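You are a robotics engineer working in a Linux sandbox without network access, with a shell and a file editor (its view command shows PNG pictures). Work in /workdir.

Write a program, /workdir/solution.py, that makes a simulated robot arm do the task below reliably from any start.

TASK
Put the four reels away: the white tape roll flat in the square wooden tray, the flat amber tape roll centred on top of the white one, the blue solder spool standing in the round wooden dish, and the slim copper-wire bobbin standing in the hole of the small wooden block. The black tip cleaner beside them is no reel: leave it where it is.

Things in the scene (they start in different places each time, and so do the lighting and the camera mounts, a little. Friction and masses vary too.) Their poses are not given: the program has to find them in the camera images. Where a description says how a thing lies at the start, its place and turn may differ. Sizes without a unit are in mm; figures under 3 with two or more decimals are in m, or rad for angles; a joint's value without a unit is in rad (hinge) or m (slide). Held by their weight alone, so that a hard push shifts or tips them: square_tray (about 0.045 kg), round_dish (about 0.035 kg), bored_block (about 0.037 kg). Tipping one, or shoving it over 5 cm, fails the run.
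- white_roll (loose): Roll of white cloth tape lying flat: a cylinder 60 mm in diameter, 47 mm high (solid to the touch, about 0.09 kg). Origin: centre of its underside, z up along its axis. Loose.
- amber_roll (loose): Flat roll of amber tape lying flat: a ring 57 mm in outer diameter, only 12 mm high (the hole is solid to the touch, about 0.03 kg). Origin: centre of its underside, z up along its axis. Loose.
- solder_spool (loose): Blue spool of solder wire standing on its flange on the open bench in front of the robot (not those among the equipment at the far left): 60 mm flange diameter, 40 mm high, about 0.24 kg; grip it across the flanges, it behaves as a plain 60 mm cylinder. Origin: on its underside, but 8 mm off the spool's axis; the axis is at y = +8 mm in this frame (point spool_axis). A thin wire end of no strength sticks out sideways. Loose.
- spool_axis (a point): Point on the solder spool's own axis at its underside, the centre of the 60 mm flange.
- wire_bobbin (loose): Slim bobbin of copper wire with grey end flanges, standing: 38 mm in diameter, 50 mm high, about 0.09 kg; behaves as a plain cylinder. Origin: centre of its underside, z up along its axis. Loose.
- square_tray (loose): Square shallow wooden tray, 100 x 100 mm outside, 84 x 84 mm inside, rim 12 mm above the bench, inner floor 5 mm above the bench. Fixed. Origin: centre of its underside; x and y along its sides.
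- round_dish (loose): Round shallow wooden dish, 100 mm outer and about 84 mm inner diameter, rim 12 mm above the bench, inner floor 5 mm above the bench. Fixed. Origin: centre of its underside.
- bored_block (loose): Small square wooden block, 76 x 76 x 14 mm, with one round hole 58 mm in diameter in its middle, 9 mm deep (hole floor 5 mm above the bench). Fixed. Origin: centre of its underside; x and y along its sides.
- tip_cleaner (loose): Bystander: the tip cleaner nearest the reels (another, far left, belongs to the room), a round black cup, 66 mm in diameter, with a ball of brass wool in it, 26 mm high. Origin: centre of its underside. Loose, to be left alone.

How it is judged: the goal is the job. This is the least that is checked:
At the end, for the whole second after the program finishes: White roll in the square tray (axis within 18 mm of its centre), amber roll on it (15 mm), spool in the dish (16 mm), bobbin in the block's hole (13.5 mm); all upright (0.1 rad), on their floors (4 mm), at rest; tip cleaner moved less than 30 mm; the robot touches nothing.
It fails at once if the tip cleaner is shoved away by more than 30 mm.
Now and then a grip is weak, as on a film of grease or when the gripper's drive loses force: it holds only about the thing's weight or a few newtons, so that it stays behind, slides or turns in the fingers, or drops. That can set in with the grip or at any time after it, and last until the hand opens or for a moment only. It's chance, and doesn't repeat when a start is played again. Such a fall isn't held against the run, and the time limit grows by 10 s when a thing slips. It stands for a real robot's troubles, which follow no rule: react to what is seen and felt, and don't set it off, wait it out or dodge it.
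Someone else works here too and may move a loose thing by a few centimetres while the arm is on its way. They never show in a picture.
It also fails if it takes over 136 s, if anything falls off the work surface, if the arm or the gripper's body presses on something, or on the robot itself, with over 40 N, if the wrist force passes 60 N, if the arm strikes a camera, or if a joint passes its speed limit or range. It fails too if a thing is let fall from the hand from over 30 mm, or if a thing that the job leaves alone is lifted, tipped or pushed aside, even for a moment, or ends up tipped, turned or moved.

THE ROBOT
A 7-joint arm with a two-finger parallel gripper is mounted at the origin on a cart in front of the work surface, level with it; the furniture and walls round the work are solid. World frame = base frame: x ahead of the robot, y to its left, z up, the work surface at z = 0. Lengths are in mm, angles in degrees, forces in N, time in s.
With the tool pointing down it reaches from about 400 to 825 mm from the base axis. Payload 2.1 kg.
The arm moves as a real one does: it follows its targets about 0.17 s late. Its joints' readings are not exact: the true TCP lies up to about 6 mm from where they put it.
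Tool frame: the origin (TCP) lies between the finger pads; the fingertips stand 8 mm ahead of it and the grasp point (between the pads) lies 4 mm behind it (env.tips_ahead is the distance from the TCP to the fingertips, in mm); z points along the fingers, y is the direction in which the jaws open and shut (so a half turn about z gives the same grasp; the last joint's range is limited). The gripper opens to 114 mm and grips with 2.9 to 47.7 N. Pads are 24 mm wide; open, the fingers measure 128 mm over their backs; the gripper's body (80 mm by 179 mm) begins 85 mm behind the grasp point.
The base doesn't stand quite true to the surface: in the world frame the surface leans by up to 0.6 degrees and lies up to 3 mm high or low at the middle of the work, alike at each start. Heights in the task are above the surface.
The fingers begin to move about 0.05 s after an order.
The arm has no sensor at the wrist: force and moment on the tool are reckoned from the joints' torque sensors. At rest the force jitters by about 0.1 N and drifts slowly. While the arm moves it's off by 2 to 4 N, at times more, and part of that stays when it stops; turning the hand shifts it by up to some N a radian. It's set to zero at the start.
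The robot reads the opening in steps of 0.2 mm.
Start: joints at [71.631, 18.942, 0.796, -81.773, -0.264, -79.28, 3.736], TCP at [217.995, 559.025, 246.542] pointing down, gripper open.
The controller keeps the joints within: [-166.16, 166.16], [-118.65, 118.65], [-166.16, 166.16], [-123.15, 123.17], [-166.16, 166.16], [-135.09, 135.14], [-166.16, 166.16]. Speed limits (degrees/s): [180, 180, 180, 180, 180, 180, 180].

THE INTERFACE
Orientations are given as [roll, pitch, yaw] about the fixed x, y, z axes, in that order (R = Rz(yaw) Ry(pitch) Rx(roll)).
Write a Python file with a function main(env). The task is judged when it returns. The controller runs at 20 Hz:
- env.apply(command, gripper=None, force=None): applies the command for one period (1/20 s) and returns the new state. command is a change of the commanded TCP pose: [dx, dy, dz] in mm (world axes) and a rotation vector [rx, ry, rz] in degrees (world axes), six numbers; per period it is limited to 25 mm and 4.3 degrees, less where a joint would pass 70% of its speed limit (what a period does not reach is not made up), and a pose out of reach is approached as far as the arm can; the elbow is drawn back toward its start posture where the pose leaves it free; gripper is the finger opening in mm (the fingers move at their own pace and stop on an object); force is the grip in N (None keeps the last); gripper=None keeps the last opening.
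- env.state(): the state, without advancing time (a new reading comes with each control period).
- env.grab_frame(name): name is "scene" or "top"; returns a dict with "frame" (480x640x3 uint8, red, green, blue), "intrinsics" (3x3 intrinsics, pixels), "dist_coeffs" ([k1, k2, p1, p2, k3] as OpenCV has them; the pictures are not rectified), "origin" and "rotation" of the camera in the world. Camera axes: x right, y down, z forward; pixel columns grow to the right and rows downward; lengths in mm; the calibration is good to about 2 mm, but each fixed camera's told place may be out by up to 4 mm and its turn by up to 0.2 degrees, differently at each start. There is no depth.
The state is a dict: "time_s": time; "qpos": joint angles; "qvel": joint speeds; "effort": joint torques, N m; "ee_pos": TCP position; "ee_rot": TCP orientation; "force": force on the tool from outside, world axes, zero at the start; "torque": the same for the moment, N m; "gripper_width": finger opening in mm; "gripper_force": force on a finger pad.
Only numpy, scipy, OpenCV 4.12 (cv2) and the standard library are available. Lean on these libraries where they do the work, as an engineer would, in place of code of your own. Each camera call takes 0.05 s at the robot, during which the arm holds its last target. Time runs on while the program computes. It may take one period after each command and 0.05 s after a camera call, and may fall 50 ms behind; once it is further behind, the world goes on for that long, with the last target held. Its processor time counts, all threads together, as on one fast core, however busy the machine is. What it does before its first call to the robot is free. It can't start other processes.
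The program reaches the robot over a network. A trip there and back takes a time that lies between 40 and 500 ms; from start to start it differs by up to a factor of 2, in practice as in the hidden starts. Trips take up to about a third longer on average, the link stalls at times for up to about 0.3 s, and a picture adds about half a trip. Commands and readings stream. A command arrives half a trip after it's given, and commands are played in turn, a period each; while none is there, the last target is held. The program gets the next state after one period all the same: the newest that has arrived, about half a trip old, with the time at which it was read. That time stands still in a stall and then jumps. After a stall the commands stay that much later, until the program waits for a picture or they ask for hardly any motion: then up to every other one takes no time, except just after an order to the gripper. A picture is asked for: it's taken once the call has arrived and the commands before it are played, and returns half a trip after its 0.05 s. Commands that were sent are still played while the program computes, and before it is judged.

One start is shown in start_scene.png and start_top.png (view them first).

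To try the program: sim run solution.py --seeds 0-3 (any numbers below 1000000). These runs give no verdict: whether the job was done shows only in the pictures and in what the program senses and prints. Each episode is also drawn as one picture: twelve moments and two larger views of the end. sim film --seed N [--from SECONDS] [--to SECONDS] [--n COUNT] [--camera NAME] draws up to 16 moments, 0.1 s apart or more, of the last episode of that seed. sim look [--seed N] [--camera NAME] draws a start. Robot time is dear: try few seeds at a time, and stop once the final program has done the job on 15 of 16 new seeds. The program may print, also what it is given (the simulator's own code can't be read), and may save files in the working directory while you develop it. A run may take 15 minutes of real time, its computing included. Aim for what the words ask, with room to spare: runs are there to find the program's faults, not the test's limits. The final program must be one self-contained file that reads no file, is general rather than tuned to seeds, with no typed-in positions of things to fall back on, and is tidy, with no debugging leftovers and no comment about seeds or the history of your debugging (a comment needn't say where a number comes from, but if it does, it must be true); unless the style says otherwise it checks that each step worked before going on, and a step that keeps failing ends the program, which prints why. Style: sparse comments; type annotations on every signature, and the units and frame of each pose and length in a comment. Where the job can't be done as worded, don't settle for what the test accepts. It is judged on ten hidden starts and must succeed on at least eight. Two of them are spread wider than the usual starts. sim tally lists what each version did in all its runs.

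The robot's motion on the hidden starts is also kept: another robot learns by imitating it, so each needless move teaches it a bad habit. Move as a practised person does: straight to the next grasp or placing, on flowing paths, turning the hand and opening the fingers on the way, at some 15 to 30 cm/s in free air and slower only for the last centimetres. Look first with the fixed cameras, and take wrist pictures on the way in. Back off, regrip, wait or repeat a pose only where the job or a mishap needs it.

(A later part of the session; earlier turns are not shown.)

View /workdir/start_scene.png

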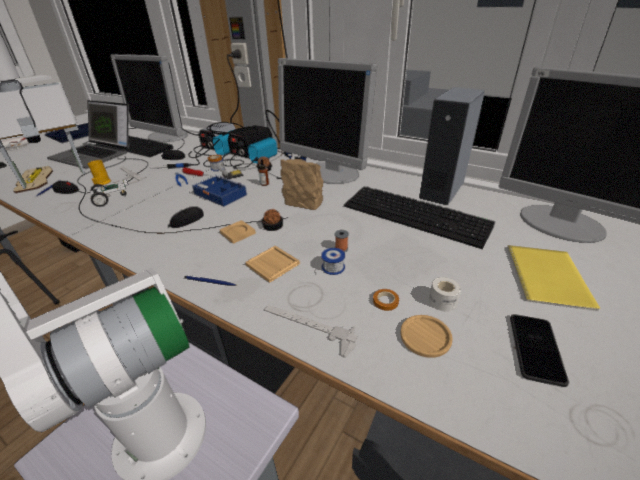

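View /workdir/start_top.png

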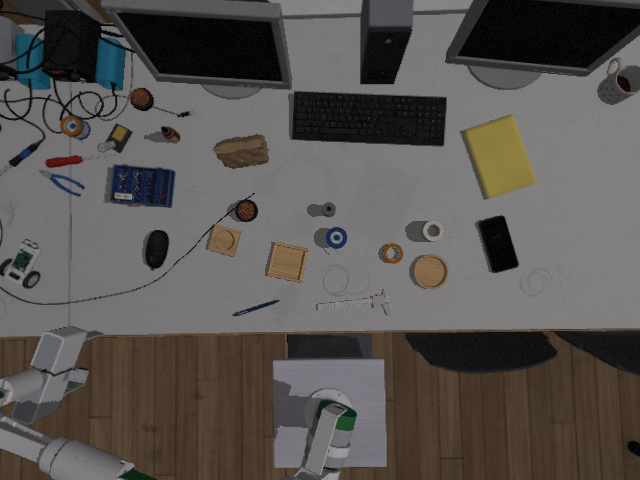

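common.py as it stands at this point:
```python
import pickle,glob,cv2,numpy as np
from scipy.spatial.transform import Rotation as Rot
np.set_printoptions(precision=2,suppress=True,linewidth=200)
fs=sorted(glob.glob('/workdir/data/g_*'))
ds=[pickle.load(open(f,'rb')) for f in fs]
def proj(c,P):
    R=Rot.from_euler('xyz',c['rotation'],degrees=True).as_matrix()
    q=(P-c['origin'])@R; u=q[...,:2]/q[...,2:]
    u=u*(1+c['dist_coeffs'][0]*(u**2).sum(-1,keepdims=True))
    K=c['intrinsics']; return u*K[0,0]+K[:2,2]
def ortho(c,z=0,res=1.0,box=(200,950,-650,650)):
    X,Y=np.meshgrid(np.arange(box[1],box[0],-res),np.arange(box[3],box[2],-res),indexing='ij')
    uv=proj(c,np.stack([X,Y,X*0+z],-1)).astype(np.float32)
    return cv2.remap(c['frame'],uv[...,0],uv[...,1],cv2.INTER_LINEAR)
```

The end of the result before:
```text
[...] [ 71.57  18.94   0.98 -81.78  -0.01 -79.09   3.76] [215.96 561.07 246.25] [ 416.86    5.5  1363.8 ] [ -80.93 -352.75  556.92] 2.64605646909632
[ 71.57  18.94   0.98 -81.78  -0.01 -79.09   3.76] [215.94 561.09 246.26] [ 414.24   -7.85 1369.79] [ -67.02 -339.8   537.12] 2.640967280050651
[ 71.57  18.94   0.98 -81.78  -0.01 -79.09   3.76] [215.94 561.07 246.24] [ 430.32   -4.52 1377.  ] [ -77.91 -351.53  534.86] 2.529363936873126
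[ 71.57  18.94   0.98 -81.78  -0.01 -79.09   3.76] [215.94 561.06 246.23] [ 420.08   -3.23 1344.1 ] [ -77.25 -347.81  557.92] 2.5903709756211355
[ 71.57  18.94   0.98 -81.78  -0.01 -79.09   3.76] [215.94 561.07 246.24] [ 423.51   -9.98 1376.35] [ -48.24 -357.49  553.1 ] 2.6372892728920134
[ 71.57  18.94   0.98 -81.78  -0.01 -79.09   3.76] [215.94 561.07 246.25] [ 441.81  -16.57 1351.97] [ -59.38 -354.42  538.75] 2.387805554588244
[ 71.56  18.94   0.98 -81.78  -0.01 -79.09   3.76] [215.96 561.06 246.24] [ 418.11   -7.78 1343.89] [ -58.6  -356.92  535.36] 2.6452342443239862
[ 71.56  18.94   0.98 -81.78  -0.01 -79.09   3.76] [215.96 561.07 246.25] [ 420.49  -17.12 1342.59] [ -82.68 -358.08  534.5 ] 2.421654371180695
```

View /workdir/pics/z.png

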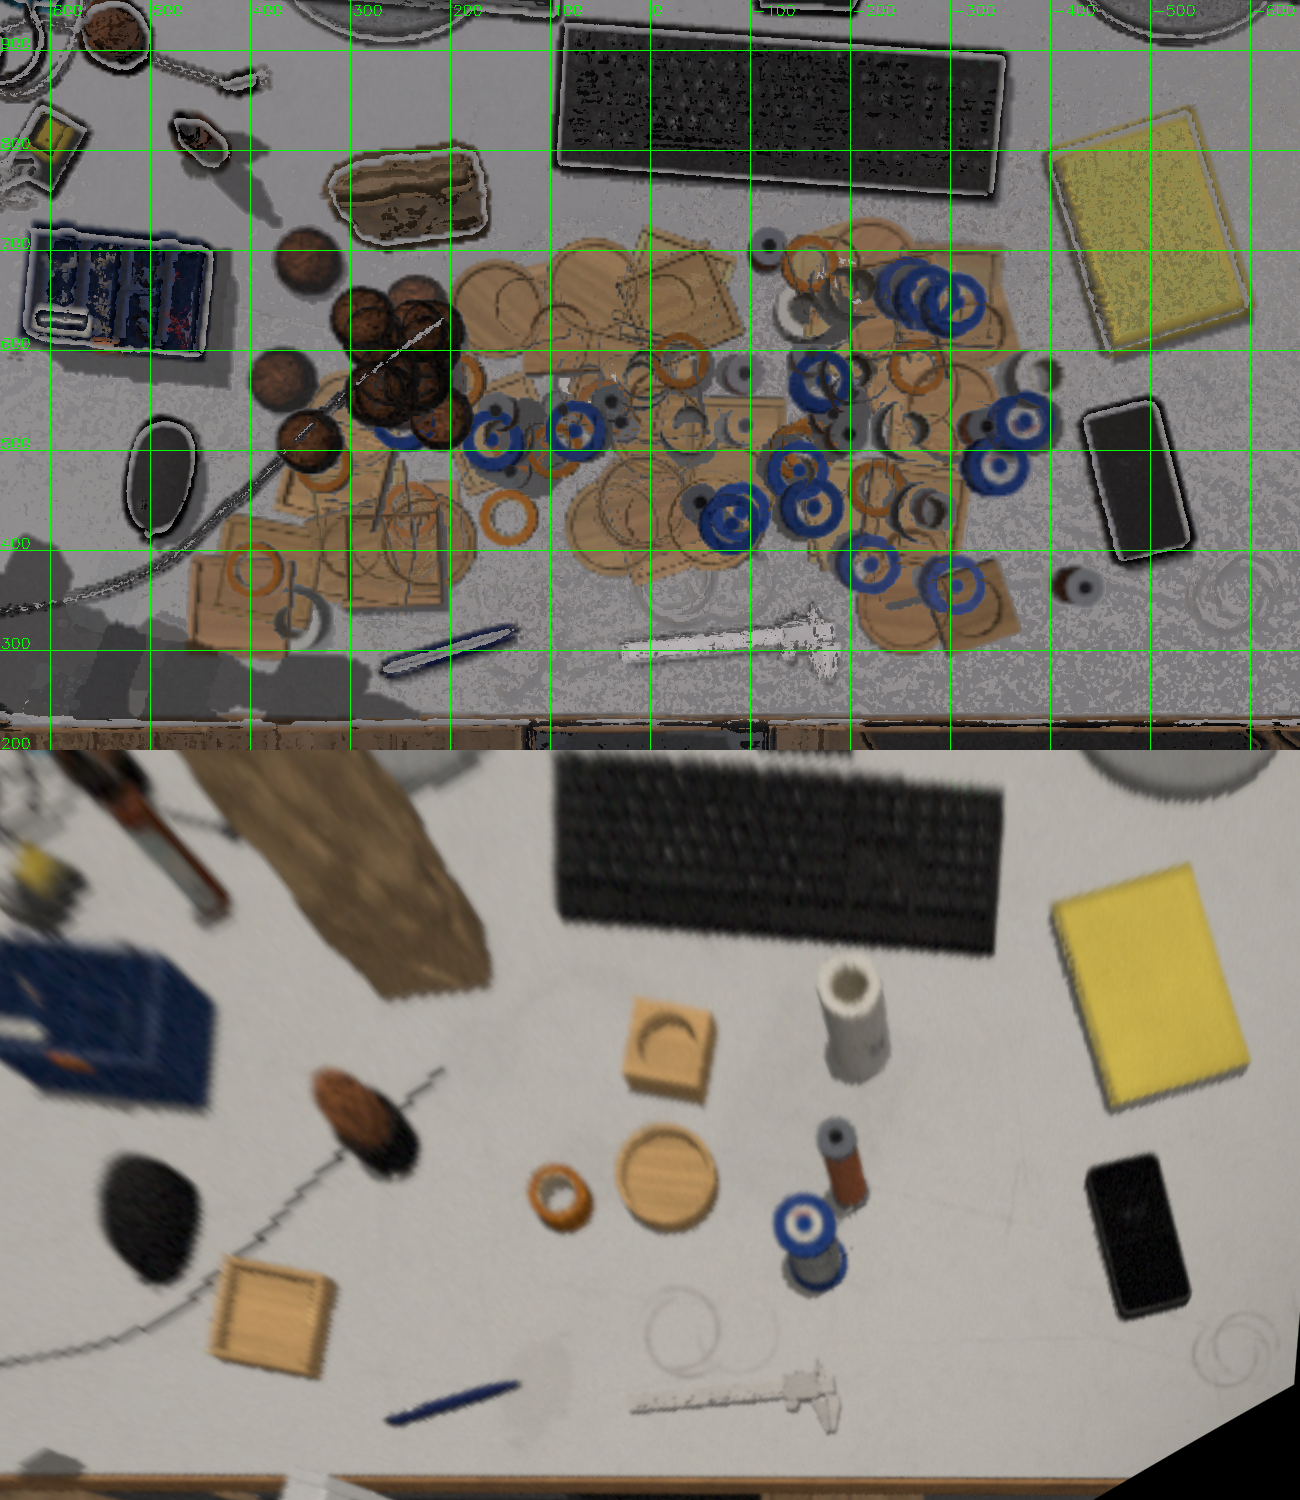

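```bash
cd /workdir; cat > probe.py <<'E'
import numpy as np, pickle
from scipy.spatial.transform import Rotation as Rot
def main(env):
    s=env.state(); log=[]; pics=[]
    C={'p':s['ee_pos'].copy(),'R':Rot.from_euler('xyz',s['ee_rot'],degrees=True)}
    def step(p,R,g=None,f=None):
        s=env.apply(np.r_[p-C['p'],(R*C['R'].inv()).as_rotvec(degrees=True)],g,f)
        C['p']=p;C['R']=R; log.append(dict(s,cmd=p.copy(),g=g)); return s
    def move(p,yaw,g=None,v=250):
        p=np.array(p,float);p0=C['p'];R0=C['R'];rv=(Rot.from_euler('xyz',[180,0,yaw],degrees=True)*R0.inv()).as_rotvec()
        n=int(max(np.linalg.norm(p-p0)/v,np.linalg.norm(rv)/.8,.3)*20*1.5)
        for i in range(1,n+1):
            u=i/n;u=u*u*(3-2*u); step(p0+u*(p-p0),Rot.from_rotvec(rv*u)*R0,g)
    def hold(n,g=None,f=None):
        for i in range(n): s=step(C['p'],C['R'],g,f)
        return s
    def pic(): pics.append((env.state(),env.grab_frame('top'),env.grab_frame('scene')))
    for k,(x,y,yaw) in enumerate([(450,290,30),(620,100,0),(700,-30,0),(540,-60,60),(650,-350,-30),(400,-230,-30)]):
        move((x,y,110),yaw,60); 
        if k in(1,3): hold(5);pic()
        move((x,y,20),yaw); s=hold(8); f0=s['force']; pic()
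        for i in range(80):
            s=step(C['p']-[0,0,.4],C['R'])
            if s['force'][2]-f0[2]>6: break
        print(x,y,s['ee_pos'],C['p'],s['force'],f0,s['ee_rot'])
        move((x,y,110),yaw)
    move((450,-100,110),30,114);hold(10);pic();hold(25,0,20);pic();hold(25,114)
    pickle.dump((log,pics),open('/workdir/data/probe.pkl','wb'))
E
sim run probe.py --seeds 0; python3 -c "import matplotlib; print('mpl')"
```

```text
seed 0: ran (39.18 s)
  peaks (forces smoothed over 0.04 s; joint_speed as a share of its limit): {'wrist_N': 17.5, 'joint_speed': 0.26}
  printed:
    450 290 [452.12504287 288.0059141   12.05947396] [450.  290.    8.8] [ 4.2523221  -2.88885677  6.39960705] [ 5.88387831 -2.59369545 -0.5988591 ] [179.68552512   0.22359502  30.06322802]
    620 100 [622.1501788   97.9661614   12.29486119] [620.  100.    8.4] [ 6.16863727 -8.08277561  7.30863818] [ 6.59935585 -6.76766509  0.83875481] [ 1.79675955e+02  2.03426283e-01 -9.73353005e-03]
    700 -30 [702.0464943  -32.06665456  12.09744078] [700. -30.   8.] [ 6.22225896 -6.45181472  7.36475049] [ 6.24661749 -5.49219367  0.61707005] [ 1.79672441e+02  2.17543297e-01 -4.00851908e-02]
    540 -60 [541.92810712 -62.04757549  10.32000775] [540.  -60.    7.2] [0.84522338 0.65770368 8.69672375] [ 1.86643673 -0.09123552  1.09988165] [179.72524992   0.19626504  59.95084574]
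    650 -350 [ 652.15402395 -352.13766941   10.00548342] [ 650. -350.    6.] [  6.39669492 -11.83579041   7.17157897] [  7.05540673 -12.24074317   1.11125214] [179.67489461   0.18091771 -30.01676705]
    400 -230 [ 401.96043401 -232.18998626    8.5853558 ] [ 400.  -230.     4.4] [  6.35483519 -11.83268299   8.50756289] [  6.59265581 -11.54391196  -0.76672009] [179.67931824   0.20273449 -30.02818581]
seed 0 drawn, picture: /workdir/pics/film_17_0.png
1 run
Traceback (most recent call last):
  File "<string>", line 1, in <module>
    import matplotlib; print('mpl')
    ^^^^^^^^^^^^^^^^^
ModuleNotFoundError: No module named 'matplotlib'
```

```bash
cd /workdir; python3 - <<'E'
from common import *
log,pics=pickle.load(open('data/probe.pkl','rb'))
for i,s in enumerate(log[:130]): print(i,round(s['time_s'],2),s['cmd'],s['ee_pos'],s['force'],round(s['gripper_width'],1))
for s in log[-55:]: print(round(s['time_s'],2),s['g'],round(s['gripper_width'],1),s['gripper_force'])
cv2.imwrite('pics/z.png',np.vstack([np.hstack([p[k]['frame'] for p in pics[a:a+3]]) for a in (0,4) for k in (1,2)])[...,::-1])
cv2.imwrite('pics/z2.png',cv2.resize(np.hstack([p[2]['frame'][100:350,270:480] for p in (pics[-2],pics[-1],pics[-3])])[...,::-1],None,fx=3,fy=3,interpolation=cv2.INTER_CUBIC))
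E
```

View /workdir/pics/z.png

View /workdir/pics/film_17_0.png

View /workdir/pics/z2.png

```text
0 0.03 [216.29 560.67 246.05] [216.04 561.05 246.27] [ 0.38 -0.   -0.11] 113.6
1 0.08 [217.29 559.5  245.47] [216.19 560.98 246.27] [-0.03 -0.38  0.15] 113.4
2 0.13 [218.93 557.61 244.51] [216.4  560.89 246.3 ] [ 0.16 -0.47 -0.17] 109.8
3 0.18 [221.16 555.02 243.21] [216.24 560.95 246.48] [-0.38  0.13  0.2 ] 104.2
4 0.23 [223.97 551.77 241.58] [216.48 560.87 246.9 ] [-1.04 -0.64 -0.72] 97.9
5 0.28 [227.32 547.89 239.63] [217.06 560.39 247.03] [-0.54 -1.04 -0.06] 91.2
6 0.33 [231.17 543.43 237.38] [218.36 558.46 246.05] [-1.71 -0.62  0.05] 84.5
7 0.38 [235.51 538.41 234.86] [221.48 555.09 244.46] [-0.72  0.65  0.16] 77.7
8 0.43 [240.29 532.87 232.08] [225.15 551.09 242.51] [-0.94  0.49 -0.57] 71.0
9 0.48 [245.48 526.86 229.05] [229.   546.66 240.29] [-0.27  1.04 -1.27] 64.7
10 0.53 [251.06 520.39 225.8 ] [233.25 541.78 237.83] [-0.36  1.3  -0.37] 61.6
11 0.58 [257.   513.52 222.35] [237.92 536.44 235.16] [-1.24  1.39 -1.18] 60.6
12 0.63 [263.26 506.27 218.71] [242.95 530.67 232.25] [-0.01  0.75 -0.06] 60.2
13 0.68 [269.81 498.68 214.89] [248.36 524.48 229.18] [-1.18  1.41 -0.76] 60.0
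14 0.73 [276.63 490.79 210.92] [254.09 517.89 225.88] [ 0.94  1.36 -1.  ] 60.0
15 0.78 [283.67 482.63 206.82] [260.13 510.95 222.4 ] [-0.66  1.92  0.32] 60.0
16 0.83 [290.92 474.24 202.61] [266.45 503.68 218.75] [-0.28  0.79  1.35] 60.0
17 0.88 [298.33 465.65 198.29] [271.93 497.38 215.59] [0.14 0.93 0.14] 60.0
18 0.93 [305.89 456.9  193.89] [279.88 488.21 210.98] [ 0.53  0.07 -0.85] 60.0
19 0.98 [313.55 448.03 189.43] [286.91 480.1  206.89] [ 1.48  0.71 -0.31] 60.0
20 1.03 [321.29 439.06 184.93] [294.13 471.76 202.69] [1.1  0.69 0.44] 60.0
21 1.08 [329.07 430.05 180.39] [301.5  463.24 198.36] [ 0.76  0.09 -0.34] 60.0
22 1.13 [336.87 421.01 175.85] [309.01 454.55 193.99] [ 1.53  0.79 -0.83] 60.0
23 1.18 [344.66 412.   171.32] [316.62 445.75 189.55] [ 1.76  0.69 -0.31] 60.0
24 1.23 [352.4  403.04 166.82] [324.31 436.86 185.06] [ 1.78 -0.87 -0.78] 60.0
25 1.28 [360.06 394.16 162.36] [332.   427.92 180.6 ] [ 1.25 -0.09  0.21] 60.0
26 1.33 [367.61 385.41 157.96] [339.71 418.97 176.5 ] [ 1.66 -0.31 -0.15] 60.0
27 1.38 [375.03 376.83 153.64] [347.46 410.09 172.73] [ 2.81  0.92 -1.41] 60.0
28 1.43 [382.27 368.44 149.42] [355.29 401.29 168.88] [ 2.39 -0.64  0.32] 60.0
29 1.48 [389.32 360.28 145.32] [362.92 392.46 164.52] [ 2.2  -0.91 -0.6 ] 60.0
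30 1.53 [396.13 352.38 141.36] [370.43 383.71 159.97] [ 1.39 -0.76 -0.11] 60.0
31 1.57 [402.69 344.8  137.54] [376.61 376.45 156.21] [ 2.54 -0.54  0.11] 60.0
32 1.63 [408.94 337.55 133.9 ] [385.2  366.43 151.19] [ 3.61 -1.46  0.07] 60.0
33 1.68 [414.88 330.67 130.44] [392.49 357.95 147.08] [ 2.57 -1.06 -0.1 ] 60.0
34 1.73 [420.46 324.21 127.19] [399.64 349.56 143.11] [ 4.63 -1.37 -0.81] 60.0
35 1.78 [425.66 318.19 124.17] [405.92 342.14 139.19] [ 2.97 -1.28  0.5 ] 60.0
36 1.83 [430.44 312.65 121.39] [411.81 335.23 135.37] [ 3.58 -1.17 -0.36] 60.0
37 1.88 [434.77 307.64 118.86] [417.45 328.61 131.75] [ 4.01 -1.53 -0.94] 60.0
38 1.93 [438.63 303.17 116.62] [422.78 322.36 128.35] [ 4.32 -1.31 -0.02] 60.0
39 1.98 [441.97 299.3  114.67] [427.72 316.53 125.21] [ 4.78 -1.49 -0.83] 60.0
40 2.03 [444.78 296.04 113.04] [432.28 311.18 122.34] [ 4.22 -1.25 -0.77] 60.0
41 2.08 [447.02 293.45 111.74] [436.43 306.31 119.77] [ 3.68 -2.18 -0.59] 60.0
42 2.13 [448.65 291.56 110.78] [440.12 301.96 117.5 ] [ 4.32 -1.51 -1.4 ] 60.0
43 2.18 [449.66 290.4  110.2 ] [443.31 298.21 115.54] [ 4.35 -1.74 -0.25] 60.0
44 2.23 [450. 290. 110.] [446.01 295.   113.91] [ 3.1  -1.65 -0.66] 60.0
45 2.28 [450.   290.   107.48] [448.38 292.05 112.71] [ 3.68 -1.15 -0.26] 60.0
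46 2.33 [450.   290.   100.64] [450.23 289.65 111.85] [ 4.67 -2.17 -0.82] 60.0
47 2.38 [450.   290.    90.56] [451.39 288.5  110.75] [ 4.07 -2.47 -1.09] 60.0
48 2.43 [450.   290.    78.32] [452.11 288.29 108.34] [ 4.16 -2.47  0.7 ] 60.0
49 2.48 [450. 290.  65.] [452.56 288.27 103.64] [ 4.87 -3.23 -0.09] 60.0
50 2.53 [450.   290.    51.68] [452.8  288.23  96.35] [ 3.92 -2.87  1.59] 60.0
51 2.58 [450.   290.    39.44] [452.79 288.28  86.85] [ 5.81 -2.23  0.8 ] 60.0
52 2.63 [450.   290.    29.36] [452.72 288.35  75.79] [ 5.55 -3.02  0.32] 60.0
53 2.67 [450.   290.    22.52] [452.58 288.35  65.93] [ 4.78 -1.88  0.2 ] 60.0
54 2.73 [450. 290.  20.] [452.31 288.19  52.24] [ 4.96 -3.15 -0.8 ] 60.0
55 2.78 [450. 290.  20.] [451.97 288.    41.73] [ 5.04 -2.2  -1.25] 60.0
56 2.83 [450. 290.  20.] [451.62 287.68  33.35] [ 4.98 -2.84 -0.43] 60.0
57 2.88 [450. 290.  20.] [451.43 287.52  27.7 ] [ 5.21 -2.84 -0.52] 60.0
58 2.93 [450. 290.  20.] [451.54 287.64  24.43] [ 5.88 -2.2  -0.29] 60.0
59 2.98 [450. 290.  20.] [451.72 287.9   22.67] [ 5.27 -2.12  0.07] 60.0
60 3.03 [450. 290.  20.] [451.9  288.08  21.75] [ 5.6  -2.4  -0.53] 60.0
61 3.08 [450. 290.  20.] [452.08 288.13  21.29] [ 6.16 -2.31 -0.48] 60.0
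62 3.13 [450. 290.  20.] [452.19 288.13  20.97] [ 5.88 -2.59 -0.6 ] 60.0
63 3.41 [450.  290.   19.6] [451.98 287.88  19.88] [ 5.18 -2.86  0.06] 60.0
64 3.46 [450.  290.   19.2] [451.98 287.88  19.82] [ 5.17 -2.57  0.37] 60.0
65 3.51 [450.  290.   18.8] [451.98 287.9   19.74] [ 5.17 -2.47  0.14] 60.0
66 3.56 [450.  290.   18.4] [451.97 287.87  19.55] [ 4.94 -2.53  0.22] 60.0
67 3.61 [450. 290.  18.] [451.97 287.9   19.32] [ 4.81 -2.59 -0.28] 60.0
68 3.66 [450.  290.   17.6] [451.98 287.91  19.05] [ 5.1  -2.9  -0.31] 60.0
69 3.71 [450.  290.   17.2] [451.99 287.91  18.75] [ 4.94 -2.69 -0.35] 60.0
70 3.76 [450.  290.   16.8] [452.   287.92  18.45] [ 4.84 -2.53 -0.47] 60.0
71 3.81 [450.  290.   16.4] [452.03 287.93  18.16] [ 4.78 -2.98 -0.55] 60.0
72 3.85 [450. 290.  16.] [452.04 287.95  17.9 ] [ 4.66 -3.05 -0.01] 60.0
73 3.91 [450.  290.   15.6] [452.07 287.97  17.56] [ 4.94 -2.78 -0.23] 60.0
74 3.96 [450.  290.   15.2] [452.11 288.    17.26] [ 4.52 -2.87  0.16] 60.0
75 4.01 [450.  290.   14.8] [452.14 288.04  16.99] [ 4.51 -2.37  0.1 ] 60.0
76 4.06 [450.  290.   14.4] [452.16 288.06  16.69] [ 4.37 -2.07  0.25] 60.0
77 4.11 [450. 290.  14.] [452.19 288.1   16.42] [ 4.5  -2.19  0.2 ] 60.0
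78 4.16 [450.  290.   13.6] [452.25 288.12  16.14] [ 4.62 -2.39  0.3 ] 60.0
79 4.21 [450.  290.   13.2] [452.28 288.16  15.85] [ 4.7  -2.09  0.09] 60.0
80 4.26 [450.  290.   12.8] [452.27 288.16  15.4 ] [ 5.51 -2.67  0.12] 60.0
81 4.31 [450.  290.   12.4] [452.23 288.11  14.9 ] [ 5.28 -2.52 -0.68] 60.0
82 4.36 [450. 290.  12.] [452.2  288.09  14.38] [ 4.67 -2.58 -0.93] 60.0
83 4.41 [450.  290.   11.6] [452.15 288.05  13.87] [ 4.46 -2.46 -0.92] 60.0
84 4.46 [450.  290.   11.2] [452.14 288.05  13.39] [ 4.91 -2.74 -0.46] 60.0
85 4.51 [450.  290.   10.8] [452.12 288.    12.9 ] [ 4.83 -3.02 -0.14] 60.0
86 4.56 [450.  290.   10.4] [452.1  288.    12.44] [ 4.97 -2.63 -0.06] 60.0
87 4.61 [450. 290.  10.] [452.09 287.99  12.16] [ 4.15 -2.69  1.55] 60.0
88 4.66 [450.  290.    9.6] [452.18 288.05  12.11] [ 4.1  -2.99  3.98] 60.0
89 4.71 [450.  290.    9.2] [452.14 288.01  12.1 ] [ 4.2  -2.8   4.71] 60.0
90 4.76 [450.  290.    8.8] [452.13 288.01  12.06] [ 4.25 -2.89  6.4 ] 60.0
91 4.81 [450.   290.    10.79] [452.14 288.01  12.05] [ 4.03 -2.99  7.85] 60.0
92 4.86 [450.  290.   16.3] [452.17 288.03  12.03] [ 3.59 -3.31  9.1 ] 60.0
93 4.91 [450.   290.    24.61] [452.17 288.03  12.01] [ 3.58 -3.33  9.95] 60.0
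94 4.96 [450.   290.    35.04] [452.17 288.03  12.12] [ 3.97 -2.73  3.89] 60.0
95 5.01 [450.   290.    46.87] [451.95 287.91  13.25] [ 5.11 -2.06 -1.89] 60.0
96 5.06 [450.  290.   59.4] [449.22 285.92  17.22] [ 5.65 -3.09 -2.26] 60.0
97 5.11 [450.   290.    71.93] [446.66 284.09  24.43] [ 2.69 -3.5  -2.01] 60.0
98 5.16 [450.   290.    83.76] [447.25 284.32  33.82] [ 3.08 -3.46 -1.87] 60.0
99 5.21 [450.   290.    94.19] [448.86 285.42  44.65] [ 3.98 -3.13 -1.49] 60.0
100 5.26 [450.  290.  102.5] [449.89 285.98  56.22] [ 4.88 -3.65 -0.65] 60.0
101 5.31 [450.   290.   108.01] [450.11 286.    67.6 ] [ 5.94 -2.63 -2.59] 60.0
102 5.36 [450. 290. 110.] [450.43 286.06  78.33] [ 4.67 -2.63 -0.12] 60.0
103 5.41 [450.55 289.38 110.  ] [450.71 286.05  87.66] [ 4.81 -2.92 -0.58] 60.0
104 5.46 [452.17 287.58 110.  ] [450.82 286.2   94.96] [ 4.46 -3.12 -0.85] 60.0
105 5.51 [454.76 284.68 110.  ] [450.81 286.5  100.1 ] [ 4.9  -3.11 -1.67] 60.0
106 5.56 [458.26 280.77 110.  ] [450.92 286.9  103.46] [ 4.61 -2.74 -1.12] 60.0
107 5.61 [462.59 275.93 110.  ] [451.33 287.16 105.53] [ 3.32 -1.21 -1.09] 60.0
108 5.66 [467.68 270.24 110.  ] [453.47 285.16 106.87] [ 4.57 -2.82 -1.  ] 60.0
109 5.7 [473.45 263.79 110.  ] [455.64 283.14 107.8 ] [ 4.24 -2.62 -1.93] 60.0
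110 5.76 [479.82 256.67 110.  ] [459.95 279.21 109.53] [ 3.73 -1.13 -1.09] 60.0
111 5.81 [486.72 248.96 110.  ] [464.89 274.38 110.68] [ 3.94 -0.8  -1.12] 60.0
112 5.86 [494.07 240.74 110.  ] [470.34 268.42 111.16] [ 5.26 -2.19 -0.24] 60.0
113 5.91 [501.81 232.1  110.  ] [476.34 261.67 111.25] [ 4.35 -2.9  -0.08] 60.0
114 5.96 [509.84 223.12 110.  ] [482.87 254.31 111.2 ] [ 4.64 -3.35  0.13] 60.0
115 6.01 [518.1  213.89 110.  ] [489.87 246.42 111.07] [ 4.82 -1.92 -1.35] 60.0
116 6.06 [526.51 204.49 110.  ] [497.26 238.12 110.95] [ 5.39 -2.59 -0.94] 60.0
117 6.11 [535. 195. 110.] [504.93 229.49 110.88] [ 4.77 -2.88 -0.42] 60.0
118 6.16 [543.49 185.51 110.  ] [512.89 220.59 110.86] [ 4.6  -2.73 -0.85] 60.0
119 6.21 [551.9  176.11 110.  ] [521.04 211.44 110.83] [ 5.55 -4.61 -0.8 ] 60.0
120 6.26 [560.16 166.88 110.  ] [529.36 202.13 110.83] [ 5.31 -3.92 -1.25] 60.0
121 6.31 [568.19 157.9  110.  ] [537.72 192.73 110.83] [ 4.92 -3.69 -0.24] 60.0
122 6.36 [575.93 149.26 110.  ] [546.07 183.32 110.83] [ 5.85 -5.   -0.2 ] 60.0
123 6.41 [583.28 141.04 110.  ] [554.35 173.98 110.83] [ 5.51 -4.98 -0.47] 60.0
124 6.46 [590.18 133.33 110.  ] [562.47 164.81 110.83] [ 5.4  -4.55 -0.36] 60.0
125 6.51 [596.55 126.21 110.  ] [570.35 155.81 110.81] [ 5.18 -5.08 -0.63] 60.0
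126 6.56 [602.32 119.76 110.  ] [577.99 146.99 110.8 ] [ 5.08 -5.4  -1.05] 60.0
127 6.61 [607.41 114.07 110.  ] [585.28 138.37 110.78] [ 5.85 -5.26 -1.05] 60.0
128 6.66 [611.74 109.23 110.  ] [592.19 129.89 110.76] [ 6.87 -4.36 -0.47] 60.0
129 6.71 [615.24 105.32 110.  ] [598.42 122.   110.78] [ 7.   -5.55 -0.63] 60.0
34.5 None 113.6 0.0
34.55 None 113.6 0.0
34.6 None 113.6 0.0
34.65 None 113.6 0.0
34.7 None 113.6 0.0
35.15 0 113.6 0.0
35.2 0 113.4 0.0
35.25 0 109.8 0.0
35.3 0 104.2 0.0
35.35 0 97.9 0.0
35.4 0 91.2 0.0
35.45 0 84.5 0.0
35.5 0 77.7 0.0
35.55 0 71.0 0.0
35.6 0 64.3 0.0
35.65 0 57.5 0.0
35.7 0 50.8 0.0
35.75 0 44.1 0.0
35.8 0 37.3 0.0
35.85 0 30.6 0.0
35.9 0 23.9 0.0
35.95 0 17.1 0.0
36.0 0 10.2 0.0
36.05 0 4.1 0.0
36.09 0 1.6 0.0
36.15 0 0.4 0.0
36.2 0 0.4 0.0
36.25 0 0.4 0.0
36.3 0 0.4 0.0
36.35 0 0.4 0.0
36.62 114 0.4 0.0
36.68 114 0.6 0.0
36.73 114 4.1 0.0
36.78 114 9.8 0.0
36.83 114 16.1 0.0
36.88 114 22.8 0.0
36.92 114 28.4 0.0
36.98 114 36.3 0.0
37.03 114 43.0 0.0
37.08 114 49.8 0.0
37.13 114 56.5 0.0
37.18 114 63.2 0.0
37.23 114 70.0 0.0
37.27 114 75.7 0.0
37.33 114 83.4 0.0
37.38 114 89.1 0.0
37.43 114 96.9 0.0
37.48 114 103.6 0.0
37.53 114 109.8 0.0
37.58 114 112.2 0.0
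37.63 114 113.0 0.0
37.68 114 113.4 0.0
37.73 114 113.4 0.0
37.78 114 113.4 0.0
37.83 114 113.6 0.0
```

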